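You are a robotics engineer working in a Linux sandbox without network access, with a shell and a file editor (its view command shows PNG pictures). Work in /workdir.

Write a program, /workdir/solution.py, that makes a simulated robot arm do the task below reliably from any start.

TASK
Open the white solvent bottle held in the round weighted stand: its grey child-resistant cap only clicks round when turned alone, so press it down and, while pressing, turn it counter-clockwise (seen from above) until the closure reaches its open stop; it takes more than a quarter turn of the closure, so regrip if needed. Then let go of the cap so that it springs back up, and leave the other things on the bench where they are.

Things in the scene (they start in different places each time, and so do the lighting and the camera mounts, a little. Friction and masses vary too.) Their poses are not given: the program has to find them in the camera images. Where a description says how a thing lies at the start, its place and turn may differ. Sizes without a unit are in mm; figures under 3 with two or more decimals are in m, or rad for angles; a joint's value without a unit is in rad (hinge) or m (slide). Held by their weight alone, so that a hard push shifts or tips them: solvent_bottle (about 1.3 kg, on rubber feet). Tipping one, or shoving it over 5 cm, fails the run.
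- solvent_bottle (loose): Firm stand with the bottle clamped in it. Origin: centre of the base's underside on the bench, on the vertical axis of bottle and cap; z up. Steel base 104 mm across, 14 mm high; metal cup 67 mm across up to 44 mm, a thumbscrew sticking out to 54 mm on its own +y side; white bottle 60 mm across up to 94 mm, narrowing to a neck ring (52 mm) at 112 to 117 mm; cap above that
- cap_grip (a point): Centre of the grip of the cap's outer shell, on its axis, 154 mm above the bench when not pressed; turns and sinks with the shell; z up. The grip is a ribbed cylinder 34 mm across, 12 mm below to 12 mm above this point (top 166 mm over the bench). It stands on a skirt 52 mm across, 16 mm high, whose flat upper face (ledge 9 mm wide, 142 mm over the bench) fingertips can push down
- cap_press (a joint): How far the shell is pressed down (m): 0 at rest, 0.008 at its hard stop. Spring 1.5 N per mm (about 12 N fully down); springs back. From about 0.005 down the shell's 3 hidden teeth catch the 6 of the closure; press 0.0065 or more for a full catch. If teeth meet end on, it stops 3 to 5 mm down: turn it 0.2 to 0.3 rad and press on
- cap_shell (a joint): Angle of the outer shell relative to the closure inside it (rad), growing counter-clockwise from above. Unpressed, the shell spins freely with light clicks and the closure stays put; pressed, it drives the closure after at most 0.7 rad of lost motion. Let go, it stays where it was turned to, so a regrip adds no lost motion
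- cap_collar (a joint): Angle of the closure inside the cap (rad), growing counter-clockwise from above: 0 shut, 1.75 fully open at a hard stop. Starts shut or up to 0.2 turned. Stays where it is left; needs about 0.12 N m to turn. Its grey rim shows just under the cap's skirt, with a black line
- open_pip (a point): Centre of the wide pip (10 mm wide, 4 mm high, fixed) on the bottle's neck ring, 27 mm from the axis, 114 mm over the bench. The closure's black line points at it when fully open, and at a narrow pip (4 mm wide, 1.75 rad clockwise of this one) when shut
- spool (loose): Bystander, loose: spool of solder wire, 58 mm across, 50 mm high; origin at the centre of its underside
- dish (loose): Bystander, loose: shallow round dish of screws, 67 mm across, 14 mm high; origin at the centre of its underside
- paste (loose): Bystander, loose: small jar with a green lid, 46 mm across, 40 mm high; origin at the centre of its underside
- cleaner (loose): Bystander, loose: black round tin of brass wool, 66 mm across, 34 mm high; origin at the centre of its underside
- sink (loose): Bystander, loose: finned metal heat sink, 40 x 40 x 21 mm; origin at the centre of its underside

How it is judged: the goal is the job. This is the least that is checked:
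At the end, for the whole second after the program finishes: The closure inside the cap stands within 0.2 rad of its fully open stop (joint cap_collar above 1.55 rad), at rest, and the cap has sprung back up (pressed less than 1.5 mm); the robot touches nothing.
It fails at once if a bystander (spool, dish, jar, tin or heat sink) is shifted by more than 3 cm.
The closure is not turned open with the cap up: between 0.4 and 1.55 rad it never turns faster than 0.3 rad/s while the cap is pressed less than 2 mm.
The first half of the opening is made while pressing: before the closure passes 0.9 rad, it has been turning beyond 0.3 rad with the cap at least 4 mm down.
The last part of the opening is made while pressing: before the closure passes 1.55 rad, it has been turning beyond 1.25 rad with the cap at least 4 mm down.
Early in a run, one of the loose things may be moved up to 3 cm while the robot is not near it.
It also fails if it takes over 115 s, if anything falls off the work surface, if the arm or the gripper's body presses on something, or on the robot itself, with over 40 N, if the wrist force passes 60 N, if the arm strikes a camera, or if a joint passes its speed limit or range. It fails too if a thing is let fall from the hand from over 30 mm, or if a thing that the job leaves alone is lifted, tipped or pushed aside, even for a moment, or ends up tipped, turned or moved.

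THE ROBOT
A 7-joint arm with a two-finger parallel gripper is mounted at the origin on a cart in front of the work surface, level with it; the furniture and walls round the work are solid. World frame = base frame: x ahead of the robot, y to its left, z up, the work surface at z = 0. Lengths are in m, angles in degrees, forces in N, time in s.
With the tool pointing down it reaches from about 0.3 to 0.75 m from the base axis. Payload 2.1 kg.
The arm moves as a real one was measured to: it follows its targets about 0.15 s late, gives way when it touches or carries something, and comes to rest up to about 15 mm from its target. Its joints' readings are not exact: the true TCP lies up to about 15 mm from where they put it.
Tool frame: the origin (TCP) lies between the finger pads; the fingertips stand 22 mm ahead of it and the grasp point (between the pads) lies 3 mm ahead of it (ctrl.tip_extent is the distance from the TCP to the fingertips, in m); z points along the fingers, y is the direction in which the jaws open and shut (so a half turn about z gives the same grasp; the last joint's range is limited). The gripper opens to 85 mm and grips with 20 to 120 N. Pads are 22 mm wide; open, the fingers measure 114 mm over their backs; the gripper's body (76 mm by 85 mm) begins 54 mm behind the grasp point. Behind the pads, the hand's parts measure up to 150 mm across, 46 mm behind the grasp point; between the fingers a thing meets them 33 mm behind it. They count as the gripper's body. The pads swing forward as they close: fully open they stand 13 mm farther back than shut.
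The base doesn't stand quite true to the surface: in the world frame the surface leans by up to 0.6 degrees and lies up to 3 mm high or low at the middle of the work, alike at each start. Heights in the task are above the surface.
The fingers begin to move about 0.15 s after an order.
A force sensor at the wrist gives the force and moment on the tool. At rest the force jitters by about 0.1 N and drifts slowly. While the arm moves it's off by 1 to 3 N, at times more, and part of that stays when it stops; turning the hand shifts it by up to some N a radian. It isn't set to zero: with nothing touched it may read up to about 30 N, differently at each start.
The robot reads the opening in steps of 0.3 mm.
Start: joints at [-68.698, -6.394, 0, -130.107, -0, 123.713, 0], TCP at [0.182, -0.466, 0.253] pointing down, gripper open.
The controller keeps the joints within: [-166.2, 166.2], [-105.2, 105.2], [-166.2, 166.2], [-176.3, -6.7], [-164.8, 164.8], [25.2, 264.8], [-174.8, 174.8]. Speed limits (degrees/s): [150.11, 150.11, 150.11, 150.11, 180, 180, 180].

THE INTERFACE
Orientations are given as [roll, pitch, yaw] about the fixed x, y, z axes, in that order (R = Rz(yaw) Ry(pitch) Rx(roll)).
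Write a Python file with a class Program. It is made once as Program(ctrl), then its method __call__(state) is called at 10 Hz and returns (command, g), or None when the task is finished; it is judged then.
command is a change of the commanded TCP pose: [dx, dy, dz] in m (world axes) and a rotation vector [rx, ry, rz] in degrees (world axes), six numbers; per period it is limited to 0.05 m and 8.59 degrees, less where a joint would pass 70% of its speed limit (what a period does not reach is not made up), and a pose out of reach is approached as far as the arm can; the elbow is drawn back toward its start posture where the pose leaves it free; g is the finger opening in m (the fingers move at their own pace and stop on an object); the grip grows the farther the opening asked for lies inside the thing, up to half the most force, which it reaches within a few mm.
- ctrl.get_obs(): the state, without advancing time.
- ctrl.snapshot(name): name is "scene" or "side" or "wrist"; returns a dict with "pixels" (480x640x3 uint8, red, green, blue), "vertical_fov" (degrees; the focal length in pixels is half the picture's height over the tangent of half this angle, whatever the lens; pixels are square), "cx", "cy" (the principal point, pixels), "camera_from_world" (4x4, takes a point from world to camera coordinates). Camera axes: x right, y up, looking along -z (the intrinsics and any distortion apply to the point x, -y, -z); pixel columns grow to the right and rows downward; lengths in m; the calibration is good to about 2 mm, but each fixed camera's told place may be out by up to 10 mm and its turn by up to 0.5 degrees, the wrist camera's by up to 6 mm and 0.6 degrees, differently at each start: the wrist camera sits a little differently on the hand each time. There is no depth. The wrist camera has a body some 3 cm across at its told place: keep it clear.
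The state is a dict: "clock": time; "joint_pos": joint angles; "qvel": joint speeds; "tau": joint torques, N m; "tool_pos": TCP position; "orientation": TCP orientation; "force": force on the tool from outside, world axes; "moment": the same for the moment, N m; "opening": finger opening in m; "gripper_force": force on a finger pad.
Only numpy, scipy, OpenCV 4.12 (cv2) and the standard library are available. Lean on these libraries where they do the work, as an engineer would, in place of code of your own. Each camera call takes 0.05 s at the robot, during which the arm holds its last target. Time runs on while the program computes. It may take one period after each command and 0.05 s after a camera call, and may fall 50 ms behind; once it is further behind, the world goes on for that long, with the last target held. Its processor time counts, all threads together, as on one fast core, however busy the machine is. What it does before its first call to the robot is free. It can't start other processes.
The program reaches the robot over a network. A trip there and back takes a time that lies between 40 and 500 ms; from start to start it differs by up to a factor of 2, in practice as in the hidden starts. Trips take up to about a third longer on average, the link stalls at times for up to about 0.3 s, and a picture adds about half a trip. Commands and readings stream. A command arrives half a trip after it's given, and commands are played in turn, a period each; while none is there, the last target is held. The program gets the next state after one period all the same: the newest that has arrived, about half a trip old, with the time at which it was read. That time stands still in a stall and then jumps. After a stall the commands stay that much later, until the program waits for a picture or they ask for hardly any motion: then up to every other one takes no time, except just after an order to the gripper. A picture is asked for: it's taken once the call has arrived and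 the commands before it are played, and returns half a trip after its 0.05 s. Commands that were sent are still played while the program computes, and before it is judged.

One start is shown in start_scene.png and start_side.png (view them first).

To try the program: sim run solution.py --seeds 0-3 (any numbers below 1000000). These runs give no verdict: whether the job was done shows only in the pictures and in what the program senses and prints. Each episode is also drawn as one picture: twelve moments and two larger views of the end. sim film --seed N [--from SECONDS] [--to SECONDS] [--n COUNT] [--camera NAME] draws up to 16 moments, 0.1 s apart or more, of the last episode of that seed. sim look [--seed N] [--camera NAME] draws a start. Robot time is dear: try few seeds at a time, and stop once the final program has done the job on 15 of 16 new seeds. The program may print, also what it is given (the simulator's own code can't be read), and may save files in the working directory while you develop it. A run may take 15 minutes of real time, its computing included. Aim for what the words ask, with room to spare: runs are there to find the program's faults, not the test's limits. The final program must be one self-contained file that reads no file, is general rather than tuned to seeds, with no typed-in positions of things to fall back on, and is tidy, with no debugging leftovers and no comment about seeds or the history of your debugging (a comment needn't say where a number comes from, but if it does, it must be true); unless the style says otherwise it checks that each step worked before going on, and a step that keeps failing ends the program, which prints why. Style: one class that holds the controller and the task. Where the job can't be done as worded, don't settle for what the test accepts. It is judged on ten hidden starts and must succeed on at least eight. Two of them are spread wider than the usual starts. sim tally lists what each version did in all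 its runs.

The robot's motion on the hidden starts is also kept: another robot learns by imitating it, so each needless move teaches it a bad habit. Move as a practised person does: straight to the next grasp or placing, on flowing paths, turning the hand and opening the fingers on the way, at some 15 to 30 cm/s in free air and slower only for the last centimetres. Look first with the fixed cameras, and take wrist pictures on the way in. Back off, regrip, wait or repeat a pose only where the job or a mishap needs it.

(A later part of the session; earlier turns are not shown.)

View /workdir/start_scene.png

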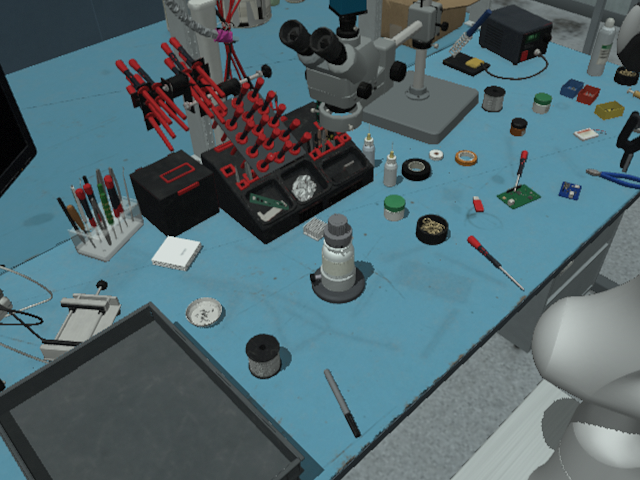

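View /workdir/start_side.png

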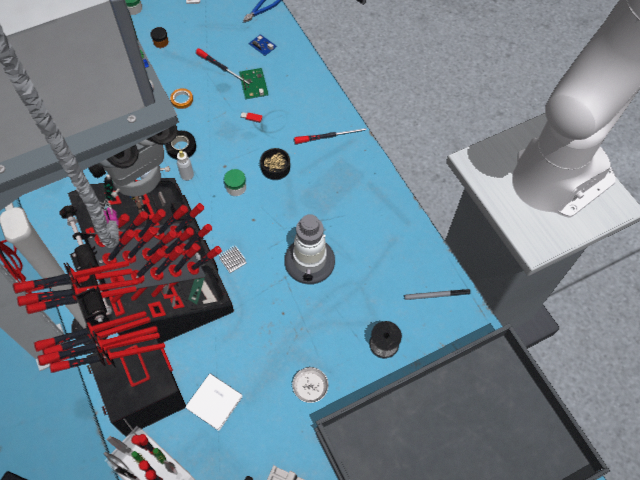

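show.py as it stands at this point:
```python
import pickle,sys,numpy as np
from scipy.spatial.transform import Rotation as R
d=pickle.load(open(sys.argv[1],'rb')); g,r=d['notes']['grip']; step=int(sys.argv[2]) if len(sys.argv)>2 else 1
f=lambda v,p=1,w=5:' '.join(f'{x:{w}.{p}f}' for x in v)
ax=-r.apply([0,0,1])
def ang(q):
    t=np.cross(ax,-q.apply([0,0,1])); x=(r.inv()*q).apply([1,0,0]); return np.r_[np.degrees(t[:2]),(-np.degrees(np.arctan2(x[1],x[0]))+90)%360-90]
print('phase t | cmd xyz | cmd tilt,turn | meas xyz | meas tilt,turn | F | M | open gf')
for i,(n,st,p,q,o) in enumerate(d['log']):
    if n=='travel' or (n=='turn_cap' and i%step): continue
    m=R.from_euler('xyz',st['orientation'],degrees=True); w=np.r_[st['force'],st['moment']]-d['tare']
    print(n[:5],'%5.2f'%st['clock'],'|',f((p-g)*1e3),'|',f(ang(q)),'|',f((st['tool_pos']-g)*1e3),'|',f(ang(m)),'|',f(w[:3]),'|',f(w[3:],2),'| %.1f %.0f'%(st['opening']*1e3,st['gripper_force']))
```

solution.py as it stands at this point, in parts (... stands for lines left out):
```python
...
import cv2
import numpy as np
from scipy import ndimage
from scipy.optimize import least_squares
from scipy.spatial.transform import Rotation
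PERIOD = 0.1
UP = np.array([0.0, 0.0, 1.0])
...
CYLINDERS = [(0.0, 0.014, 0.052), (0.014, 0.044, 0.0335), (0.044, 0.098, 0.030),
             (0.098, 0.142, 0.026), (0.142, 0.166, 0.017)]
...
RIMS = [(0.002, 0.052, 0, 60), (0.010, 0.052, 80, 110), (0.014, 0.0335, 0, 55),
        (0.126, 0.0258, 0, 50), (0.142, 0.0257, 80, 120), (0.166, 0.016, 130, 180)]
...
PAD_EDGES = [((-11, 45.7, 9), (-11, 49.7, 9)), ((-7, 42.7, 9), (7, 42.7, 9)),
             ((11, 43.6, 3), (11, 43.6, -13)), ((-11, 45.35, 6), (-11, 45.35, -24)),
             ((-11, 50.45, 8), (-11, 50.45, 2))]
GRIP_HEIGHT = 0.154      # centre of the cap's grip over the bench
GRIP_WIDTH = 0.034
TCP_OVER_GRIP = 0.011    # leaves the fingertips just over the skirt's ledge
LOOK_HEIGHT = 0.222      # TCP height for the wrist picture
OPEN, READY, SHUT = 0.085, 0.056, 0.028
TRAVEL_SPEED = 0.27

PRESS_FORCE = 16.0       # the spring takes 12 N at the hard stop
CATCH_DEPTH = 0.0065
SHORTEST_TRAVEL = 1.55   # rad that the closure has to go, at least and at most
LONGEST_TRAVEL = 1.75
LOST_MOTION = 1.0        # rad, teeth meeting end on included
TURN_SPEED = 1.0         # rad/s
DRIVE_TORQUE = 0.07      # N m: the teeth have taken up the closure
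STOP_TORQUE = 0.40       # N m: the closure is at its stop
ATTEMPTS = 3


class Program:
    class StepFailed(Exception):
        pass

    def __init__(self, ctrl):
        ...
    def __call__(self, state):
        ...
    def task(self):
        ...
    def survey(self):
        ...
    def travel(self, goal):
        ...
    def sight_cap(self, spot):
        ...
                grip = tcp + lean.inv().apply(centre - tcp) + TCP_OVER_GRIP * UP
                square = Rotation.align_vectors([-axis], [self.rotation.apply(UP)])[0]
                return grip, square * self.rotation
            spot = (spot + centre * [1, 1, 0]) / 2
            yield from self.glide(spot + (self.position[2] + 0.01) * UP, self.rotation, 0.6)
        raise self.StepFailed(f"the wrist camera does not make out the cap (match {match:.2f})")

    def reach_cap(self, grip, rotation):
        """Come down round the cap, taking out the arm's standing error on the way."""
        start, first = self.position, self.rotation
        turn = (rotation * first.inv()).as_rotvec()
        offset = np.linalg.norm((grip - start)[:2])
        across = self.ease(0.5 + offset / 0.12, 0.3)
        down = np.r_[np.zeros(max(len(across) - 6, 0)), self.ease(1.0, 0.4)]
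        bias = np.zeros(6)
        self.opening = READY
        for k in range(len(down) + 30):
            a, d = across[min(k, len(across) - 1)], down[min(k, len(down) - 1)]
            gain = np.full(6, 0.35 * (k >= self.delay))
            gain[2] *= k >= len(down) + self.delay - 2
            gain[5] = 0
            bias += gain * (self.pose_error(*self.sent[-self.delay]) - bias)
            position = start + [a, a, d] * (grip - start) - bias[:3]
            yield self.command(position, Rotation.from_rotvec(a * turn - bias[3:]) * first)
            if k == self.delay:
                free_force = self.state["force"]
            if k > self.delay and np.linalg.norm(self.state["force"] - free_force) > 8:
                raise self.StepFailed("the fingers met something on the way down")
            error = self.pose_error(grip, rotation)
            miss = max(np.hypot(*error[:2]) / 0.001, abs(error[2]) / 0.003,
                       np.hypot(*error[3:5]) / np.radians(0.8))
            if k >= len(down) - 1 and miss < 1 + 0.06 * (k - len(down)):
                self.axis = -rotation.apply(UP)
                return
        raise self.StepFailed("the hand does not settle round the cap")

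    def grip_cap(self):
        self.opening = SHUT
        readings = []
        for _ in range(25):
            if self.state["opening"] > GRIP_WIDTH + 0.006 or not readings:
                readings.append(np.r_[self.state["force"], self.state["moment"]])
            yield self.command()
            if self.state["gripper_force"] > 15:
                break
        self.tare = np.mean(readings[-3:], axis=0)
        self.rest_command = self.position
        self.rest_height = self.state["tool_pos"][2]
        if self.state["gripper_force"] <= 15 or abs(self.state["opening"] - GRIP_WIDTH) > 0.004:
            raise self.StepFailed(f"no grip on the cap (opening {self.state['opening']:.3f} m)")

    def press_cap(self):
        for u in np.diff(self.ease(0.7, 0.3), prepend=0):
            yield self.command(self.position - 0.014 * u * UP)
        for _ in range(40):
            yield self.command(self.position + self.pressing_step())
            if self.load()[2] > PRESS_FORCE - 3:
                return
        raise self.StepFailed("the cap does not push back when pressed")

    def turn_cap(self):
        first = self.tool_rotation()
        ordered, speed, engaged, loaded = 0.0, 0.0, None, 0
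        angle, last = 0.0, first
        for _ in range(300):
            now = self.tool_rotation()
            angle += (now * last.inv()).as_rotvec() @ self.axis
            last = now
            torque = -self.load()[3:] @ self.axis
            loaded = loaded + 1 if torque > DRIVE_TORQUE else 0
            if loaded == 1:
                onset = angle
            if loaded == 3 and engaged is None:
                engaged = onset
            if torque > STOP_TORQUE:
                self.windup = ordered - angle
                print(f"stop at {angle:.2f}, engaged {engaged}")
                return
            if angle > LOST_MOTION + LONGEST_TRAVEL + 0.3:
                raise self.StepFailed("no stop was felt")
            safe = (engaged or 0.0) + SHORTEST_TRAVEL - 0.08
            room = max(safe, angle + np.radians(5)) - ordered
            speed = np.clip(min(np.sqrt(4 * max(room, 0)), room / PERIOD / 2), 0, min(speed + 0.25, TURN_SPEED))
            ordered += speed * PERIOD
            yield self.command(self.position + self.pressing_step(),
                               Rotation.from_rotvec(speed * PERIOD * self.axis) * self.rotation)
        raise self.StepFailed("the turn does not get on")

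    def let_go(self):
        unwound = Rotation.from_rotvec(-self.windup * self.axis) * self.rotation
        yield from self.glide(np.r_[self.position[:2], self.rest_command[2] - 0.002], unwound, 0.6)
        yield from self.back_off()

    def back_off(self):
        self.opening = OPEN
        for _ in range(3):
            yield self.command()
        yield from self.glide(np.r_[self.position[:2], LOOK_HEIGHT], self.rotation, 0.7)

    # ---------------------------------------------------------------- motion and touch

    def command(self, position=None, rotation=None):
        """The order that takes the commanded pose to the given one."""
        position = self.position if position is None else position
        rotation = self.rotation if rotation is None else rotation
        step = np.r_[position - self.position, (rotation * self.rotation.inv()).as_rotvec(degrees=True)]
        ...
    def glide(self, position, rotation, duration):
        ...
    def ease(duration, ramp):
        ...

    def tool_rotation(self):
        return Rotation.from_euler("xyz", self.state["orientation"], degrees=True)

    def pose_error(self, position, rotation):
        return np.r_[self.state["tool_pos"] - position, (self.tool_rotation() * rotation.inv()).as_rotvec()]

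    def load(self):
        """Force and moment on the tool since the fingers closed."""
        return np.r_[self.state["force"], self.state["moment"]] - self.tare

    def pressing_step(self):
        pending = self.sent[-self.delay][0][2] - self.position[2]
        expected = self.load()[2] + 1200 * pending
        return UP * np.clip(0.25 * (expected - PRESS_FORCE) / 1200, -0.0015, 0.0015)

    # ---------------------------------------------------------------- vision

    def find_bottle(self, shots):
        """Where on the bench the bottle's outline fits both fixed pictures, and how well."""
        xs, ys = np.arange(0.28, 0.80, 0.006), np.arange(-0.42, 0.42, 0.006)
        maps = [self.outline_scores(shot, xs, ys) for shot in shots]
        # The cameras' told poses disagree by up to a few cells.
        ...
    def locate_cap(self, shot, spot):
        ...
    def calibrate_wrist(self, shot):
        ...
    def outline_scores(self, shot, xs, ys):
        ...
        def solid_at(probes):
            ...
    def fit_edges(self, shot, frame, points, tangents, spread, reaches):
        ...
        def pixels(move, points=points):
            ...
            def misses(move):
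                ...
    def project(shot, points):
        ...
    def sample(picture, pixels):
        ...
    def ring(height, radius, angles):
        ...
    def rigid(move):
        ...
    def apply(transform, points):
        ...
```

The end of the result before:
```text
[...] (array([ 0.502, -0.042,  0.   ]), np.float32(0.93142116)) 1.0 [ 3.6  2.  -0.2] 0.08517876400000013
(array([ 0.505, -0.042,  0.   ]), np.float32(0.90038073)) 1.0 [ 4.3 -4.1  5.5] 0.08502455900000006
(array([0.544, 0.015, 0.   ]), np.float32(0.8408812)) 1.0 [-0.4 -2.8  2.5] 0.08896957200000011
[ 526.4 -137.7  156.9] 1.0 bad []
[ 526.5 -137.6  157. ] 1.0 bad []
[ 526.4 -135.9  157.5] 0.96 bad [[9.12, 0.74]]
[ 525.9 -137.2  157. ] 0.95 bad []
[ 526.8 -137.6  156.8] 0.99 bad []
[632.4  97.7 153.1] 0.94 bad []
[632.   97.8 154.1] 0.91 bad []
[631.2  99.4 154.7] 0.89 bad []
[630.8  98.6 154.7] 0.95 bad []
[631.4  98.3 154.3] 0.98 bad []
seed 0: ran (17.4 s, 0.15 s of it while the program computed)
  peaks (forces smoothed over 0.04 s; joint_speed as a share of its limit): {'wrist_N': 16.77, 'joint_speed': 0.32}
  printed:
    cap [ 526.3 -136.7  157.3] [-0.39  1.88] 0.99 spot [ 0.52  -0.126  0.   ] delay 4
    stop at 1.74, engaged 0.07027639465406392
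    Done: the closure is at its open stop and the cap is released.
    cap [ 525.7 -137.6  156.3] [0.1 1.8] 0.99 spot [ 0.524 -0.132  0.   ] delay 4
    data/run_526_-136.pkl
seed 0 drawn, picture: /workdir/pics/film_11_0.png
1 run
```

```bash
cd /workdir; python3 show.py data/run_526_-136.pkl
```

View /workdir/pics/film_11_0.png

```text
phase t | cmd xyz | cmd tilt,turn | meas xyz | meas tilt,turn | F | M | open gf
reach  3.39 |  -5.7   8.4  53.8 |   2.1   0.5   0.0 | -26.3   0.8  60.3 |   2.4   0.5   1.3 |  -0.2   0.4   0.4 | -0.01 -0.06 -0.01 | 85.1 0
reach  3.79 |  -4.8   6.9  51.1 |   1.7   0.4   0.0 |  -9.5  10.1  53.3 |   2.7   0.7   1.0 |  -0.0  -0.4   0.2 | -0.11 -0.02 -0.01 | 85.1 0
reach  3.89 |  -2.9   4.3  44.8 |   1.1   0.2   0.0 |  -9.4   9.8  53.5 |   2.7   0.7   1.0 |  -0.1  -0.1   0.0 | -0.10 -0.01 -0.01 | 85.1 0
reach  4.00 |  -1.1   1.6  36.1 |   0.4   0.1   0.0 |  -9.3  10.1  53.5 |   2.7   0.7   1.0 |  -0.4   0.2   0.1 | -0.09 -0.03 -0.00 | 84.4 0
reach  4.09 |   1.1  -0.3  27.1 |  -0.1  -0.1  -0.0 |  -9.4   9.9  53.4 |   2.6   0.7   1.0 |  -0.2   0.1   0.3 | -0.08 -0.02 -0.00 | 72.9 0
reach  4.19 |   2.5  -1.0  18.1 |  -0.3  -0.2  -0.0 |  -9.6   8.7  52.6 |   2.3   0.8   1.0 |  -0.1  -0.2   0.5 | -0.06 -0.00 -0.01 | 58.6 0
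reach  4.29 |   3.5  -1.4   9.4 |  -0.5  -0.3  -0.0 |  -8.3   6.4  49.2 |   1.8   0.8   1.0 |  -0.5   0.2   0.8 | -0.07 -0.00 -0.01 | 55.9 0
reach  4.39 |   4.0  -1.6   3.1 |  -0.6  -0.5  -0.0 |  -5.9   3.7  41.8 |   1.3   0.8   1.0 |  -0.7   0.6   0.6 | -0.06 -0.02 -0.00 | 55.9 0
reach  4.47 |   4.4  -1.9   0.3 |  -0.8  -0.6  -0.0 |  -4.0   2.0  34.2 |   0.9   0.7   1.0 |  -0.0   0.6  -0.3 | -0.06 -0.03 -0.01 | 55.9 0
reach  4.58 |   4.2  -1.8   0.0 |  -0.9  -0.7  -0.0 |  -1.5   0.8  21.8 |   0.7   0.7   1.0 |   0.3  -0.2  -0.2 | -0.04 -0.02  0.00 | 55.9 0
reach  4.69 |   3.9  -1.8   0.0 |  -0.9  -0.8  -0.0 |   0.3   0.3  11.6 |   0.5   0.6   1.0 |  -0.3  -0.8   0.2 | -0.04 -0.03  0.00 | 55.9 0
reach  4.80 |   3.4  -1.7   0.0 |  -0.9  -0.9  -0.0 |   1.4  -0.1   3.8 |   0.4   0.5   1.0 |  -0.3  -0.2  -0.7 | -0.03 -0.01 -0.00 | 55.9 0
reach  4.90 |   3.0  -1.6   0.1 |  -1.0  -0.9  -0.0 |   2.2  -0.4   0.0 |   0.2   0.4   1.0 |   0.1  -0.2  -0.3 | -0.02 -0.01 -0.01 | 55.9 0
reach  4.99 |   2.4  -1.5   0.3 |  -1.0  -1.0  -0.0 |   2.8  -0.6  -0.6 |   0.1   0.3   1.0 |   0.1  -0.1   0.2 | -0.03  0.00  0.01 | 55.9 0
reach  5.10 |   1.7  -1.3   0.4 |  -1.0  -1.0  -0.0 |   3.5  -0.7  -0.6 |   0.0   0.2   1.0 |  -0.3  -0.0  -0.0 | -0.01 -0.01 -0.01 | 55.9 0
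reach  5.19 |   1.0  -1.2   0.5 |  -0.9  -1.0  -0.0 |   3.6  -0.8  -0.7 |  -0.0   0.1   1.0 |  -0.3  -0.4   0.2 | -0.02 -0.00  0.00 | 55.9 0
reach  5.29 |   0.5  -1.0   0.8 |  -0.9  -1.0  -0.0 |   3.6  -1.0  -1.1 |  -0.1   0.1   1.0 |  -0.1  -0.2   0.2 | -0.02 -0.00  0.00 | 55.9 0
reach  5.39 |  -0.0  -0.7   1.1 |  -0.9  -1.1  -0.0 |   3.4  -1.2  -1.6 |  -0.2   0.1   1.0 |  -0.2   0.2   0.0 | -0.01 -0.01 -0.00 | 55.9 0
reach  5.50 |  -0.5  -0.5   1.6 |  -0.8  -1.1  -0.0 |   3.1  -1.3  -2.0 |  -0.2   0.1   1.0 |  -0.3  -0.2   0.0 | -0.02 -0.01  0.00 | 55.9 0
reach  5.59 |  -1.0  -0.2   2.0 |  -0.7  -1.1  -0.0 |   2.9  -1.5  -2.3 |  -0.3   0.1   1.0 |  -0.4   0.1   0.1 | -0.02 -0.01 -0.00 | 55.9 0
reach  5.69 |  -1.4   0.1   2.4 |  -0.7  -1.2  -0.0 |   2.5  -1.6  -2.4 |  -0.3   0.2   1.0 |  -0.0  -0.1   0.2 | -0.00 -0.01  0.00 | 55.9 0
reach  5.78 |  -1.6   0.4   2.8 |  -0.6  -1.2  -0.0 |   2.1  -1.7  -2.2 |  -0.4   0.2   1.0 |   0.1  -0.3   0.2 | -0.01 -0.02 -0.00 | 55.9 0
reach  5.90 |  -1.8   0.7   2.9 |  -0.5  -1.2  -0.0 |   1.5  -1.8  -1.5 |  -0.5   0.1   1.0 |   0.1  -0.3   0.2 | -0.01 -0.00 -0.00 | 55.9 0
reach  5.99 |  -1.9   1.0   2.9 |  -0.4  -1.3  -0.0 |   1.0  -1.9  -0.9 |  -0.6   0.1   1.0 |   0.3   0.3   0.0 |  0.00 -0.00  0.00 | 55.9 0
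reach  6.10 |  -1.8   1.4   2.9 |  -0.2  -1.3  -0.0 |   0.4  -1.9  -0.4 |  -0.7   0.1   1.0 |   0.1   0.4   0.0 |  0.01  0.01  0.00 | 55.9 0
reach  6.20 |  -1.8   1.7   2.8 |  -0.1  -1.3  -0.0 |  -0.0  -2.0   0.0 |  -0.8   0.1   1.0 |   0.1   0.0   0.1 |  0.01 -0.01 -0.00 | 55.9 0
reach  6.27 |  -1.7   2.1   2.8 |   0.1  -1.3  -0.0 |  -0.3  -2.0   0.2 |  -0.8   0.1   1.0 |  -0.1  -0.2  -0.2 | -0.00 -0.01  0.01 | 55.9 0
reach  6.39 |  -1.6   2.4   2.7 |   0.2  -1.4  -0.0 |  -0.5  -2.0   0.3 |  -0.8   0.1   1.0 |   0.1  -0.1   0.0 |  0.01 -0.01 -0.00 | 55.9 0
grip_  6.49 |  -1.6   2.4   2.7 |   0.2  -1.4  -0.0 |  -0.6  -1.8   0.2 |  -0.7   0.1   0.9 |  -0.1   0.0  -0.2 |  0.00 -0.01  0.00 | 55.9 0
grip_  6.58 |  -1.6   2.4   2.7 |   0.2  -1.4  -0.0 |  -0.5  -1.5   0.1 |  -0.7   0.1   0.8 |  -0.2  -0.1  -0.1 | -0.00 -0.01 -0.00 | 55.9 0
grip_  6.68 |  -1.6   2.4   2.7 |   0.2  -1.4  -0.0 |  -0.4  -1.1   0.1 |  -0.5   0.1   0.6 |   0.3  -0.0   0.1 | -0.00 -0.00 -0.01 | 55.9 0
grip_  6.80 |  -1.6   2.4   2.7 |   0.2  -1.4  -0.0 |  -0.3  -0.7   0.0 |  -0.4   0.0   0.5 |  -0.2   0.0   0.0 | -0.00  0.01  0.00 | 55.9 0
grip_  6.88 |  -1.6   2.4   2.7 |   0.2  -1.4  -0.0 |  -0.3  -0.6  -0.0 |  -0.4   0.0   0.4 |  -0.1  -0.0  -0.1 |  0.00 -0.00  0.01 | 48.8 0
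press  6.98 |  -1.6   2.4   2.5 |   0.2  -1.4  -0.0 |   0.2  -0.5   0.1 |  -0.4  -0.1   0.3 |   0.0  -0.4   2.0 | -0.17  0.27 -0.01 | 32.9 26
press  7.09 |  -1.6   2.4   0.8 |   0.2  -1.4  -0.0 |   0.5  -0.3   0.6 |  -0.4  -0.2   0.3 |   0.5   0.6   0.4 |  0.13 -0.11  0.00 | 31.9 59
press  7.20 |  -1.6   2.4  -2.5 |   0.2  -1.4  -0.0 |   0.6  -0.3   0.7 |  -0.4  -0.2   0.3 |   0.5   0.4   0.5 |  0.04 -0.05  0.01 | 31.9 59
press  7.29 |  -1.6   2.4  -6.0 |   0.2  -1.4  -0.0 |   0.6  -0.3   0.7 |  -0.4  -0.2   0.3 |   0.5   0.4   0.5 |  0.04 -0.07  0.00 | 31.9 59
press  7.38 |  -1.6   2.4  -9.3 |   0.2  -1.4  -0.0 |   0.5  -0.3   0.6 |  -0.5  -0.2   0.3 |   0.8   0.1   0.7 |  0.03 -0.10  0.01 | 31.9 59
press  7.49 |  -1.6   2.4 -11.0 |   0.2  -1.4  -0.0 |   0.5  -0.2   0.4 |  -0.5  -0.2   0.3 |   1.2   0.3   1.3 |  0.03 -0.20  0.01 | 31.9 59
press  7.59 |  -1.6   2.4 -11.3 |   0.2  -1.4  -0.0 |   0.4  -0.2  -0.5 |  -0.5  -0.3   0.3 |   1.6   0.2   2.2 |  0.02 -0.26  0.00 | 31.9 59
press  7.69 |  -1.6   2.4 -12.4 |   0.2  -1.4  -0.0 |   0.3  -0.1  -1.6 |  -0.5  -0.5   0.3 |   1.5   0.4   4.1 |  0.02 -0.25  0.00 | 31.9 60
press  7.79 |  -1.6   2.4 -13.9 |   0.2  -1.4  -0.0 |   0.2  -0.1  -2.7 |  -0.6  -0.7   0.3 |   1.6   0.6   5.4 |  0.03 -0.23  0.00 | 31.9 60
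press  7.89 |  -1.6   2.4 -15.1 |   0.2  -1.4  -0.0 |   0.1  -0.1  -3.3 |  -0.6  -0.8   0.3 |   1.5   0.5   6.5 |  0.04 -0.16 -0.00 | 31.9 60
press  8.00 |  -1.6   2.4 -16.1 |   0.2  -1.4  -0.0 |   0.1  -0.1  -3.5 |  -0.7  -0.8   0.3 |   1.3   0.5   6.7 |  0.07 -0.10 -0.01 | 31.9 60
press  8.10 |  -1.6   2.4 -17.0 |   0.2  -1.4  -0.0 |   0.1  -0.0  -3.7 |  -0.7  -0.8   0.3 |   1.6   0.7   7.2 |  0.08 -0.15 -0.01 | 31.9 60
press  8.20 |  -1.6   2.4 -18.0 |   0.2  -1.4  -0.0 |   0.0  -0.0  -4.1 |  -0.7  -0.9   0.3 |   1.4   0.5   7.6 |  0.07 -0.15  0.00 | 31.9 60
press  8.29 |  -1.6   2.4 -18.9 |   0.2  -1.4  -0.0 |   0.0   0.0  -4.6 |  -0.7  -0.9   0.3 |   1.4   0.5   8.2 |  0.06 -0.13 -0.00 | 31.9 60
press  8.39 |  -1.6   2.4 -19.6 |   0.2  -1.4  -0.0 |   0.0   0.0  -5.0 |  -0.7  -1.0   0.3 |   1.1   0.3   9.1 |  0.08 -0.07  0.00 | 31.9 60
press  8.49 |  -1.6   2.4 -20.3 |   0.2  -1.4  -0.0 |   0.0   0.0  -5.3 |  -0.7  -1.0   0.3 |   1.1   0.5   9.5 |  0.09 -0.06  0.01 | 31.9 60
press  8.58 |  -1.6   2.4 -21.0 |   0.2  -1.4  -0.0 |   0.0   0.0  -5.7 |  -0.7  -1.0   0.3 |   1.0   0.7   9.8 |  0.09 -0.03 -0.00 | 31.9 60
press  8.69 |  -1.6   2.4 -21.7 |   0.2  -1.4  -0.0 |   0.0   0.0  -6.1 |  -0.8  -1.0   0.3 |   0.7   0.6  10.4 |  0.10  0.01  0.01 | 31.9 60
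press  8.80 |  -1.6   2.4 -22.2 |   0.2  -1.4  -0.0 |  -0.0   0.0  -6.4 |  -0.8  -1.0   0.3 |   0.9   0.6  10.9 |  0.11  0.04  0.00 | 31.9 61
press  8.89 |  -1.6   2.4 -22.7 |   0.2  -1.4  -0.0 |  -0.0   0.0  -6.6 |  -0.8  -1.0   0.3 |   0.6   0.6  11.3 |  0.11  0.07  0.01 | 31.9 61
press  8.99 |  -1.6   2.4 -23.2 |   0.2  -1.4  -0.0 |  -0.0   0.1  -6.9 |  -0.8  -1.0   0.3 |   0.5   0.5  11.9 |  0.10  0.09  0.00 | 31.9 61
press  9.08 |  -1.6   2.4 -23.6 |   0.2  -1.4  -0.0 |  -0.0   0.1  -7.2 |  -0.8  -1.1   0.3 |   0.2   0.5  12.1 |  0.12  0.11  0.01 | 31.9 61
turn_  9.19 |  -1.6   2.4 -23.9 |   0.2  -1.4   1.4 |   0.0   0.1  -7.3 |  -0.8  -1.1   0.3 |  -0.1   0.6  13.0 |  0.13  0.24 -0.01 | 31.9 61
turn_  9.28 |  -1.6   2.4 -24.1 |   0.3  -1.3   4.3 |  -0.0   0.1  -7.3 |  -0.8  -1.1   0.3 |  -0.0   0.7  13.4 |  0.14  0.23  0.00 | 31.9 61
turn_  9.39 |  -1.6   2.4 -24.3 |   0.4  -1.3   8.6 |   0.0   0.1  -7.3 |  -0.8  -1.1   0.3 |  -0.3   0.9  14.0 |  0.14  0.29  0.00 | 31.9 61
turn_  9.45 |  -1.6   2.4 -24.5 |   0.5  -1.3  14.3 |   0.0   0.1  -7.3 |  -0.8  -1.1   0.3 |  -0.3   0.8  14.2 |  0.15  0.30 -0.00 | 31.9 61
turn_  9.59 |  -1.6   2.4 -24.6 |   0.7  -1.2  20.0 |   0.0   0.1  -7.3 |  -0.8  -1.1   0.6 |  -0.0   0.4  14.8 |  0.07  0.32 -0.03 | 31.9 61
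turn_  9.70 |  -1.6   2.4 -24.8 |   0.8  -1.1  25.8 |   0.0   0.1  -7.3 |  -0.8  -1.1   2.4 |  -0.2   0.6  14.5 |  0.10  0.31 -0.05 | 31.9 61
turn_  9.78 |  -1.6   2.4 -24.9 |   0.9  -1.1  31.5 |   0.0   0.1  -7.3 |  -0.8  -1.1   4.3 |  -0.5   0.8  15.1 |  0.08  0.38 -0.11 | 31.9 61
turn_  9.88 |  -1.6   2.4 -25.0 |   1.0  -1.0  37.2 |   0.0   0.1  -7.3 |  -0.7  -1.1   8.6 |  -1.2  -0.3  14.7 | -0.15  0.41 -0.15 | 31.9 61
turn_  9.99 |  -1.6   2.4 -25.3 |   1.1  -0.9  42.9 |  -0.0   0.0  -7.4 |  -0.6  -1.1  14.1 |  -1.8   0.8  14.3 | -0.24  0.44 -0.16 | 31.9 61
turn_ 10.08 |  -1.6   2.4 -25.4 |   1.2  -0.7  48.7 |  -0.1  -0.1  -7.4 |  -0.5  -1.1  19.1 |  -0.9   0.6  14.9 | -0.14  0.37 -0.15 | 31.9 61
turn_ 10.18 |  -1.6   2.4 -25.4 |   1.2  -0.6  54.4 |  -0.1  -0.2  -7.4 |  -0.4  -1.1  24.7 |  -1.6   1.2  15.5 | -0.03  0.35 -0.16 | 31.9 61
turn_ 10.28 |  -1.6   2.4 -25.5 |   1.3  -0.5  60.1 |  -0.2  -0.3  -7.4 |  -0.3  -1.2  29.9 |  -2.0   0.0  15.0 | -0.05  0.28 -0.16 | 31.9 61
turn_ 10.39 |  -1.6   2.4 -25.6 |   1.3  -0.4  65.9 |  -0.2  -0.4  -7.4 |  -0.2  -1.2  36.6 |  -1.5   0.8  15.0 | -0.03  0.27 -0.15 | 31.9 61
turn_ 10.47 |  -1.6   2.4 -25.7 |   1.4  -0.2  71.6 |  -0.2  -0.4  -7.4 |  -0.1  -1.2  41.3 |  -1.1   0.4  15.6 | -0.08  0.24 -0.16 | 31.9 61
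turn_ 10.59 |  -1.6   2.4 -25.6 |   1.4  -0.1  77.3 |  -0.2  -0.5  -7.4 |  -0.1  -1.2  48.0 |  -1.8   0.3  16.0 | -0.09  0.24 -0.16 | 31.9 61
turn_ 10.69 |  -1.6   2.4 -25.5 |   1.4   0.0  82.3 |  -0.3  -0.5  -7.4 |   0.0  -1.2  53.7 |  -1.0  -0.4  16.5 | -0.13  0.17 -0.17 | 31.9 61
turn_ 10.77 |  -1.6   2.4 -25.5 |   1.4   0.1  85.3 |  -0.3  -0.6  -7.5 |   0.0  -1.2  58.0 |  -2.5  -0.8  16.0 | -0.17  0.15 -0.17 | 31.9 61
turn_ 10.89 |  -1.6   2.4 -25.6 |   1.4   0.1  86.8 |  -0.3  -0.6  -7.5 |   0.1  -1.2  65.2 |  -1.5  -1.1  16.0 | -0.19  0.11 -0.18 | 31.9 61
turn_ 10.99 |  -1.6   2.4 -25.7 |   1.4   0.1  87.5 |  -0.3  -0.7  -7.5 |   0.1  -1.2  70.9 |  -2.2  -1.0  15.2 | -0.20  0.12 -0.17 | 31.9 61
turn_ 11.10 |  -1.6   2.4 -25.8 |   1.4   0.2  87.9 |  -0.2  -0.7  -7.5 |   0.2  -1.3  76.7 |  -2.7  -1.8  15.5 | -0.17  0.25 -0.18 | 31.9 61
turn_ 11.20 |  -1.6   2.4 -25.7 |   1.4   0.2  88.0 |  -0.2  -0.7  -7.5 |   0.2  -1.3  80.9 |  -3.7  -0.6  16.0 | -0.17  0.33 -0.17 | 31.9 62
turn_ 11.29 |  -1.6   2.4 -25.6 |   1.4   0.2  88.1 |  -0.2  -0.7  -7.5 |   0.2  -1.3  83.5 |  -3.6  -1.5  16.4 | -0.17  0.35 -0.18 | 31.9 62
turn_ 11.39 |  -1.6   2.4 -25.4 |   1.4   0.2  89.0 |  -0.2  -0.7  -7.5 |   0.2  -1.3  85.2 |  -3.6  -1.4  16.8 | -0.18  0.43 -0.16 | 31.9 62
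turn_ 11.50 |  -1.6   2.4 -25.5 |   1.4   0.2  90.0 |  -0.2  -0.7  -7.5 |   0.2  -1.3  86.3 |  -3.4  -1.4  16.1 | -0.17  0.40 -0.17 | 31.9 62
turn_ 11.59 |  -1.6   2.4 -25.4 |   1.4   0.2  90.7 |  -0.2  -0.7  -7.5 |   0.2  -1.3  86.7 |  -3.5  -1.2  16.8 | -0.16  0.43 -0.17 | 31.9 62
turn_ 11.70 |  -1.6   2.4 -25.4 |   1.4   0.2  91.2 |  -0.2  -0.7  -7.5 |   0.2  -1.3  87.1 |  -3.4  -1.5  16.3 | -0.17  0.40 -0.17 | 31.9 62
turn_ 11.78 |  -1.6   2.4 -25.2 |   1.4   0.2  91.7 |  -0.1  -0.7  -7.5 |   0.2  -1.3  87.5 |  -3.3  -1.7  16.7 | -0.16  0.46 -0.19 | 31.9 62
turn_ 11.90 |  -1.6   2.4 -25.2 |   1.4   0.3  92.3 |  -0.1  -0.7  -7.5 |   0.2  -1.3  88.3 |  -3.3  -1.7  16.6 | -0.20  0.47 -0.18 | 31.9 62
turn_ 11.99 |  -1.6   2.4 -25.1 |   1.4   0.3  93.0 |  -0.1  -0.7  -7.5 |   0.2  -1.3  89.1 |  -3.5  -1.7  16.5 | -0.22  0.46 -0.18 | 31.9 62
turn_ 12.08 |  -1.6   2.4 -25.1 |   1.4   0.3  93.7 |  -0.1  -0.7  -7.5 |   0.2  -1.3  89.7 |  -3.6  -1.8  16.5 | -0.26  0.49 -0.18 | 31.9 62
turn_ 12.19 |  -1.6   2.4 -25.1 |   1.3   0.3  94.3 |  -0.1  -0.7  -7.5 |   0.2  -1.3  90.3 |  -3.7  -2.0  16.0 | -0.27  0.48 -0.18 | 31.9 62
turn_ 12.29 |  -1.6   2.4 -25.1 |   1.3   0.3  94.9 |  -0.1  -0.7  -7.5 |   0.2  -1.3  90.9 |  -3.9  -1.6  16.3 | -0.24  0.51 -0.17 | 31.9 62
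turn_ 12.38 |  -1.6   2.4 -25.0 |   1.3   0.3  95.5 |  -0.1  -0.7  -7.5 |   0.2  -1.3  91.5 |  -4.0  -1.4  16.4 | -0.21  0.50 -0.18 | 31.9 62
turn_ 12.49 |  -1.6   2.4 -25.0 |   1.3   0.4  96.2 |  -0.1  -0.8  -7.5 |   0.2  -1.3  92.2 |  -3.7  -1.2  16.3 | -0.18  0.49 -0.18 | 31.9 62
turn_ 12.59 |  -1.6   2.4 -24.9 |   1.3   0.4  96.8 |  -0.1  -0.8  -7.5 |   0.3  -1.3  92.8 |  -3.8  -1.3  16.4 | -0.16  0.49 -0.18 | 31.9 62
turn_ 12.67 |  -1.6   2.4 -24.9 |   1.3   0.4  97.4 |  -0.1  -0.8  -7.5 |   0.3  -1.3  93.3 |  -4.2  -1.7  16.5 | -0.16  0.54 -0.18 | 31.9 62
turn_ 12.79 |  -1.6   2.4 -24.9 |   1.3   0.4  98.1 |  -0.1  -0.8  -7.5 |   0.3  -1.3  94.1 |  -3.9  -1.3  16.2 | -0.15  0.54 -0.18 | 31.9 62
turn_ 12.88 |  -1.6   2.4 -24.7 |   1.3   0.4  98.7 |  -0.1  -0.8  -7.4 |   0.3  -1.3  94.6 |  -4.2  -1.6  16.8 | -0.17  0.59 -0.17 | 31.9 62
turn_ 13.00 |  -1.6   2.4 -24.6 |   1.3   0.4  99.3 |  -0.1  -0.8  -7.4 |   0.3  -1.3  95.4 |  -4.0  -2.0  16.6 | -0.15  0.61 -0.18 | 31.9 62
turn_ 13.09 |  -1.6   2.4 -24.5 |   1.3   0.4 100.0 |  -0.1  -0.8  -7.4 |   0.3  -1.3  95.9 |  -4.2  -1.6  16.9 | -0.16  0.67 -0.17 | 31.9 62
turn_ 13.20 |  -1.6   2.4 -24.4 |   1.3   0.5 100.6 |  -0.1  -0.8  -7.4 |   0.3  -1.3  96.6 |  -4.3  -1.7  17.0 | -0.15  0.64 -0.22 | 31.9 62
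turn_ 13.29 |  -1.6   2.4 -24.4 |   1.3   0.5 101.2 |  -0.1  -0.8  -7.4 |   0.3  -1.3  97.1 |  -4.4  -1.9  16.5 | -0.14  0.67 -0.25 | 31.9 62
turn_ 13.38 |  -1.6   2.4 -24.3 |   1.3   0.5 101.7 |  -0.1  -0.8  -7.4 |   0.3  -1.3  97.6 |  -4.5  -1.7  16.7 | -0.15  0.69 -0.29 | 31.9 62
turn_ 13.49 |  -1.6   2.4 -24.2 |   1.3   0.5 102.3 |  -0.0  -0.8  -7.4 |   0.3  -1.3  98.2 |  -5.0  -1.5  16.6 | -0.13  0.71 -0.33 | 31.9 62
turn_ 13.59 |  -1.6   2.4 -24.2 |   1.3   0.5 102.8 |  -0.0  -0.8  -7.4 |   0.3  -1.3  98.7 |  -4.6  -1.7  16.5 | -0.12  0.72 -0.37 | 31.9 62
turn_ 13.69 |  -1.6   2.4 -24.1 |   1.3   0.5 103.4 |  -0.0  -0.8  -7.4 |   0.3  -1.3  99.2 |  -4.5  -1.6  16.7 | -0.13  0.72 -0.41 | 31.9 62
let_g 13.80 |  -1.6   2.4 -23.5 |   1.3   0.5 103.3 |  -0.0  -0.8  -7.4 |   0.3  -1.3  99.8 |  -4.9  -2.0  17.0 | -0.12  0.75 -0.43 | 31.9 62
let_g 13.89 |  -1.6   2.4 -19.4 |   1.3   0.5 102.6 |  -0.0  -0.8  -7.4 |   0.3  -1.3 100.2 |  -4.7  -1.6  16.5 | -0.09  0.74 -0.47 | 31.9 62
let_g 13.98 |  -1.6   2.4 -11.7 |   1.3   0.5 101.4 |  -0.0  -0.8  -7.4 |   0.3  -1.3 100.6 |  -5.2  -1.7  17.3 | -0.12  0.78 -0.48 | 31.9 62
let_g 14.09 |  -1.6   2.4  -3.9 |   1.3   0.4 100.2 |   0.0  -0.8  -7.4 |   0.3  -1.3 101.1 |  -5.1  -1.6  16.6 | -0.10  0.77 -0.52 | 31.9 62
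let_g 14.20 |  -1.6   2.4   0.2 |   1.3   0.4  99.5 |   0.1  -0.8  -7.4 |   0.3  -1.3 101.4 |  -5.2  -1.6  16.3 | -0.09  0.89 -0.50 | 31.9 62
let_g 14.29 |  -1.6   2.4   0.7 |   1.3   0.4  99.4 |   0.1  -0.8  -7.2 |   0.4  -1.3 101.4 |  -4.5  -1.7  12.2 | -0.17  0.69 -0.49 | 31.9 61
let_g 14.39 |  -1.6   2.4   0.7 |   1.3   0.4  99.4 |   0.1  -1.0  -6.9 |   0.5  -1.3 101.2 |  -2.5  -2.4   4.4 | -0.32  0.16 -0.44 | 31.9 60
let_g 14.49 |  -1.6   2.4   0.7 |   1.3   0.4  99.4 |   0.2  -1.1  -6.1 |   0.6  -1.2 101.0 |  -2.1  -2.4   0.3 | -0.42  0.09 -0.36 | 31.9 59
let_g 14.59 |  -1.6   2.4   0.7 |   1.3   0.4  99.4 |   0.4  -1.3  -4.2 |   0.8  -0.9 100.8 |  -3.5  -2.0   1.9 | -0.34  0.42 -0.20 | 31.9 60
let_g 14.68 |  -1.6   2.4   1.5 |   1.3   0.4  99.4 |   0.5  -1.4  -1.6 |   0.8  -0.7 100.8 |  -4.7  -2.2   3.7 | -0.44  0.73 -0.05 | 31.9 60
let_g 14.80 |  -1.6   2.4   7.4 |   1.3   0.4  99.4 |   0.4  -1.1  -0.1 |   0.8  -0.6 100.7 |  -3.3  -2.0   0.1 | -0.14  0.25 -0.06 | 38.0 0
let_g 14.90 |  -1.6   2.4  19.8 |   1.3   0.4  99.4 |   0.6  -0.4  -0.1 |   0.9  -0.6 100.8 |  -2.6  -2.2  -0.1 | -0.19  0.10 -0.04 | 52.5 0
let_g 14.97 |  -1.6   2.4  35.1 |   1.3   0.4  99.4 |   0.6  -0.2  -0.1 |   0.9  -0.6 100.8 |  -2.5  -2.0  -0.1 | -0.20  0.09 -0.06 | 63.7 0
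let_g 15.07 |  -1.6   2.4  47.5 |   1.3   0.4  99.4 |   0.6  -0.3  -0.1 |   0.9  -0.6 100.7 |  -2.5  -2.1   0.0 | -0.20  0.08 -0.05 | 76.3 0
let_g 15.20 |  -1.6   2.4  53.4 |   1.3   0.4  99.4 |   1.2  -0.6   0.6 |   0.8  -0.7 100.7 |  -2.8  -2.3  -0.7 | -0.20  0.12 -0.06 | 85.1 0
let_g 15.30 |  -1.6   2.4  54.2 |   1.3   0.4  99.4 |   3.0  -1.1   6.2 |   0.8  -0.7 100.7 |  -3.0  -2.1  -1.6 | -0.19  0.10 -0.05 | 85.1 0
 15.39 |  -1.6   2.4  54.2 |   1.3   0.4  99.4 |   4.9  -1.7  18.0 |   0.8  -0.8 100.6 |  -1.8  -3.0  -0.4 | -0.19  0.08 -0.05 | 85.1 0
```

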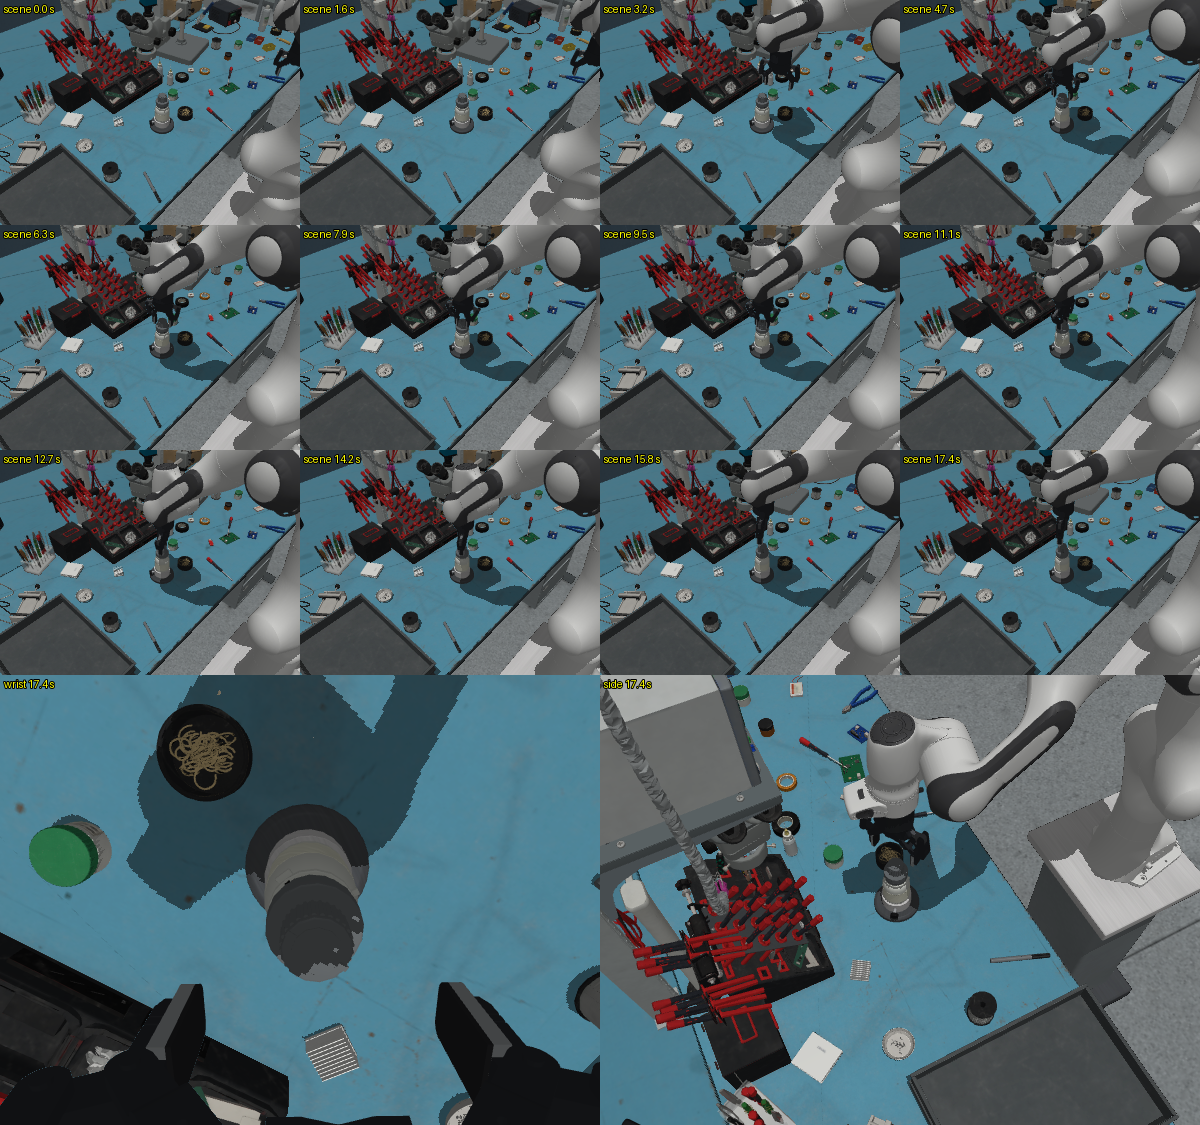

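```bash
cd /workdir; cat > endpic.py <<'E'
import pickle,sys,cv2,numpy as np
from solution import Program as P
cols=[]
for f in sys.argv[1:]:
    d=pickle.load(open(f,'rb')); w=[s for s in d['shots'] if s[0]=='wrist'][-1][1]; c=d['notes']['cap'][0]
    w=dict(w,camera_from_world=d['fix']@w['camera_from_world']); u=P.project(w,(c-[0,0,.035])[None])[0]
    im=cv2.resize(cv2.getRectSubPix(w['pixels'],(120,110),(u[0],u[1]-10)),None,fx=4,fy=4,interpolation=cv2.INTER_CUBIC)
    sc=[s[1] for s in d['shots'] if s[0]=='scene']; u=P.project(sc[0],(c*[1,1,.3])[None])[0]
    b=np.hstack([cv2.resize(cv2.getRectSubPix(s['pixels'],(80,90),(u[0],u[1])),None,fx=3,fy=3,interpolation=cv2.INTER_CUBIC) for s in(sc[0],sc[-1])])
    o=(255*(np.vstack([im,b])[:,:,::-1]/255)**.65).astype(np.uint8).copy(); cv2.putText(o,f[9:-4],(5,20),0,.6,(0,0,255),2); cols.append(o)
while len(cols)>4 and len(cols)%4: cols.append(cols[0]*0)
cv2.imwrite('pics/end.png',np.vstack([np.hstack(cols[i:i+4]) for i in range(0,len(cols),4)]))
E
python3 endpic.py data/run_526_-136.pkl
```

View /workdir/pics/end.png

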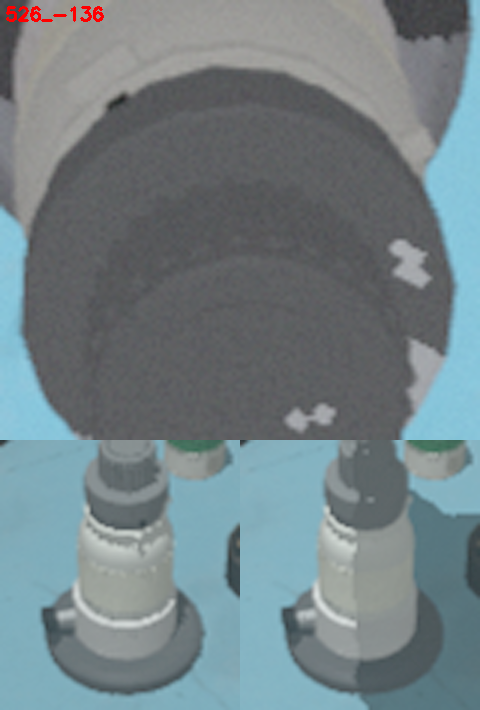

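```bash
cd /workdir; python3 - <<'E'
s=open('solution.py').read()
a=s.index('    def reach_cap'); b=s.index('    # ---------------------------------------------------------------- motion and touch')
s=s[:a]+'''    def reach_cap(self, grip, rotation):
        """Come down round the cap, taking out the arm's standing error on the way."""
        start, first = self.position, self.rotation
        turn = (rotation * first.inv()).as_rotvec()
        across = self.ease(0.4 + np.linalg.norm((grip - start)[:2]) / 0.12, 0.25)
        down = 1 - (1 - self.ease(1.3, 0.3)) ** 1.6
        down = np.r_[np.zeros(max(len(across) - 6, 0)), down]
        outward = grip * [1, 1, 0] / np.hypot(*grip[:2])
        bias = np.r_[SAG_OUT * outward - SAG_DOWN * UP, SAG_TILT * np.cross(UP, outward)]
        free_force = self.state["force"]
        self.opening = READY
        for k in range(len(down) + 35):
            a, d = across[min(k, len(across) - 1)], down[min(k, len(down) - 1)]
            learn_across = k >= len(across) + self.delay
            learn_down = k >= len(down) + self.delay - 2
            gain = 0.4 * np.array([learn_across] * 2 + [learn_down] + [learn_across] * 2 + [0])
            bias += gain * (self.pose_error(*self.sent[-self.delay]) - bias)
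            yield self.command(start + [a, a, d] * (grip - start - bias[:3]),
                               Rotation.from_rotvec(a * (turn - bias[3:])) * first)
            if np.linalg.norm(self.state["force"] - free_force) > 9:
                raise self.StepFailed("the fingers met something on the way down")
            error = self.pose_error(grip, rotation)
            miss = max(np.hypot(*error[:2]) / 0.0015, abs(error[2]) / 0.004,
                       np.hypot(*error[3:5]) / np.radians(1.2))
            if k >= len(down) - 1 and miss < 1 + 0.05 * (k - len(down)):
                return
        raise self.StepFailed("the hand does not settle round the cap")

    def grip_cap(self):
        self.opening = SHUT
        readings = [self.wrench()]
        for _ in range(25):
            yield self.command()
            if self.state["gripper_force"] > 15:
                break
            if self.state["opening"] > GRIP_WIDTH + 0.008:
                readings.append(self.wrench())
        if self.state["gripper_force"] <= 15 or abs(self.state["opening"] - GRIP_WIDTH) > 0.005:
            raise self.StepFailed(f"no grip on the cap (opening {self.state['opening']:.3f} m)")
        self.tare = np.mean(readings[-3:], axis=0)
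        self.rest_command = self.position[2]
        self.rest_height = self.state["tool_pos"][2] + max(self.load()[2], 0) / CAP_SPRING

    def press_cap(self):
        stroke = 0.005 + PRESS_FORCE / ARM_STIFFNESS
        yield from self.glide(self.position - stroke * UP, self.rotation, 0.7)
        for _ in range(40):
            if self.load()[2] > 7:
                return
            yield self.command(self.position + self.pressing_step())
        raise self.StepFailed("the cap does not push back when pressed")

    def turn_cap(self):
        """Turn briskly as far as the stop cannot be, then feel for it."""
        first = self.state["joint_pos"][6]
        creep = OVERRUN / (self.delay * PERIOD)
        ordered = speed = slack = 0.0
        dragging = []
        for _ in range(300):
            angle = np.radians(first - self.state["joint_pos"][6])
            torque = -self.load()[5]
            if torque < DRIVE_TORQUE and angle < LOST_MOTION:
                slack, dragging = angle, []
            dragging.append(torque)
            if len(dragging) > 5 and torque > np.median(dragging[-25:]) + STOP_RISE or torque > 0.6:
                break
            if angle > slack + LONGEST_TRAVEL + 0.4:
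                raise self.StepFailed("no stop was felt")
            clear = slack + SHORTEST_TRAVEL
            speed = min(speed + TURN_ACCELERATION * PERIOD, TURN_SPEED,
                        np.sqrt(creep ** 2 + TURN_ACCELERATION * max(clear - ordered - speed * PERIOD, 0)),
                        max(max(clear, angle) + 1.5 * OVERRUN - ordered, 0) / PERIOD)
            ordered += speed * PERIOD
            yield self.command(self.position + self.pressing_step(), self.twisted(speed * PERIOD))
        else:
            raise self.StepFailed("the turn does not get on")
        self.windup = ordered - angle + 0.07
        depth = self.rest_height - self.state["tool_pos"][2]
        print(f"stop at {angle:.2f}, slack {slack:.2f} depth {depth:.4f} drag {np.median(dragging):.2f}")

    def let_go(self):
        """Ease the twist, then the press, and leave."""
        start, lift = self.position, self.rest_command - self.position[2] - 0.002
        untwist = np.diff(self.ease(0.3, 0.15), prepend=0) * self.windup
        for k, u in enumerate(self.ease(0.6, 0.3)):
            yield self.command(start + u * lift * UP, self.twisted(-untwist[k] if k < len(untwist) else 0))
        yield from self.back_off()

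    def back_off(self):
        self.opening = OPEN
        yield self.command()
        yield from self.glide(np.r_[self.position[:2], LOOK_HEIGHT], self.rotation, 0.8)

'''+s[b:]
a=s.index('    def load(self)'); b=s.index('    # ---------------------------------------------------------------- vision')
s=s[:a]+'''    def twisted(self, angle):
        """The commanded rotation, turned about the hand's own axis, counter-clockwise from above."""
        return self.rotation * Rotation.from_rotvec(-angle * UP)

    def wrench(self):
        return np.r_[self.state["force"], self.state["moment"]]

    def load(self):
        """Force and moment on the tool since the fingers closed."""
        return self.wrench() - self.tare

    def pressing_step(self):
        """A step toward the pressing force, allowing for the orders that are not felt yet."""
        pending = self.sent[-self.delay][0][2] - self.position[2]
        excess = (self.load()[2] - PRESS_FORCE) / ARM_STIFFNESS + pending
        return UP * np.clip(0.25 * excess, -0.0015, 0.0015)

'''+s[b:]
a=s.index('PRESS_FORCE = '); b=s.index('ATTEMPTS = 3')
s=s[:a]+'''# Where the arm comes to rest relative to its target after a descent, and how it gives way.
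SAG_OUT, SAG_DOWN, SAG_TILT = 0.0, 0.003, np.radians(1.2)
ARM_STIFFNESS = 900.0

CAP_SPRING = 1500.0
PRESS_FORCE = 16.0       # the spring takes 12 N at the hard stop
CATCH_DEPTH = 0.0065
SHORTEST_TRAVEL = 1.55   # rad that the closure has to go, at least and at most
LONGEST_TRAVEL = 1.75
LOST_MOTION = 1.1        # rad, teeth meeting end on included
TURN_SPEED = 1.0         # rad/s
TURN_ACCELERATION = 2.5
OVERRUN = np.radians(4.5)  # turn ordered before the stop can be felt
DRIVE_TORQUE = 0.06      # N m: the teeth have taken up the closure
STOP_RISE = 0.12         # N m over the closure's drag: it is at its stop
'''+s[b:]
open('solution.py','w').write(s)
E
cat solution.py wrap.txt > dev.py; sim run dev.py --seeds 1-4
```

```text
seed 1: ran (17.02 s, 0.22 s of it while the program computed)
  peaks (forces smoothed over 0.04 s; joint_speed as a share of its limit): {'wrist_N': 21.19, 'joint_speed': 0.32}
  printed:
    cap [542.8 -18.8 155.8] [-0.44  1.72] 0.98 spot [ 0.541 -0.009  0.   ] delay 4
    stop at 2.19, slack 0.25 depth 0.0086 drag 0.21
    Done: the closure is at its open stop and the cap is released.
    cap [542.5 -19.7 155.4] [-0.21  2.02] 0.9 spot [ 0.546 -0.018  0.   ] delay 4
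    data/run_542_-18.pkl
seed 2: ran (17.07 s, 0.14 s of it while the program computed)
  peaks (forces smoothed over 0.04 s; joint_speed as a share of its limit): {'wrist_N': 20.14, 'joint_speed': 0.32}
  printed:
    cap [591.2  -9.5 156.1] [-0.59  1.83] 0.97 spot [0.592 0.012 0.   ] delay 5
    stop at 1.86, slack 0.04 depth 0.0083 drag 0.19
    Done: the closure is at its open stop and the cap is released.
    cap [589.7 -11.  156.3] [-0.19  1.95] 0.97 spot [ 0.594 -0.008  0.   ] delay 5
    data/run_591_-9.pkl
seed 3: ran (15.16 s, 0.12 s of it while the program computed)
  peaks (forces smoothed over 0.04 s; joint_speed as a share of its limit): {'wrist_N': 19.25, 'joint_speed': 0.32}
  printed:
    cap [ 450.4 -153.   156.2] [-0.1   1.59] 0.98 spot [ 0.451 -0.147  0.   ] delay 4
    stop at 2.21, slack 0.32 depth 0.0092 drag 0.16
    Done: the closure is at its open stop and the cap is released.
    cap [ 450.5 -153.3  156.4] [0.12 1.83] 1.0 spot [ 0.453 -0.153  0.   ] delay 4
    data/run_450_-152.pkl
seed 4: ran (15.57 s, 0.17 s of it while the program computed)
  peaks (forces smoothed over 0.04 s; joint_speed as a share of its limit): {'wrist_N': 20.77, 'joint_speed': 0.31}
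  printed:
    cap [631.8  98.9 153.7] [-0.82  1.6 ] 0.95 spot [0.625 0.111 0.   ] delay 4
    stop at 2.19, slack 0.36 depth 0.0084 drag 0.22
    Done: the closure is at its open stop and the cap is released.
    cap [631.   98.  154.3] [-0.4   2.03] 0.99 spot [0.634 0.101 0.   ] delay 4
    data/run_631_98.pkl
seed 1 drawn, picture: /workdir/pics/film_15_1.png
seed 2 drawn, picture: /workdir/pics/film_15_2.png
seed 3 drawn, picture: /workdir/pics/film_15_3.png
seed 4 drawn, picture: /workdir/pics/film_15_4.png
4 run
```

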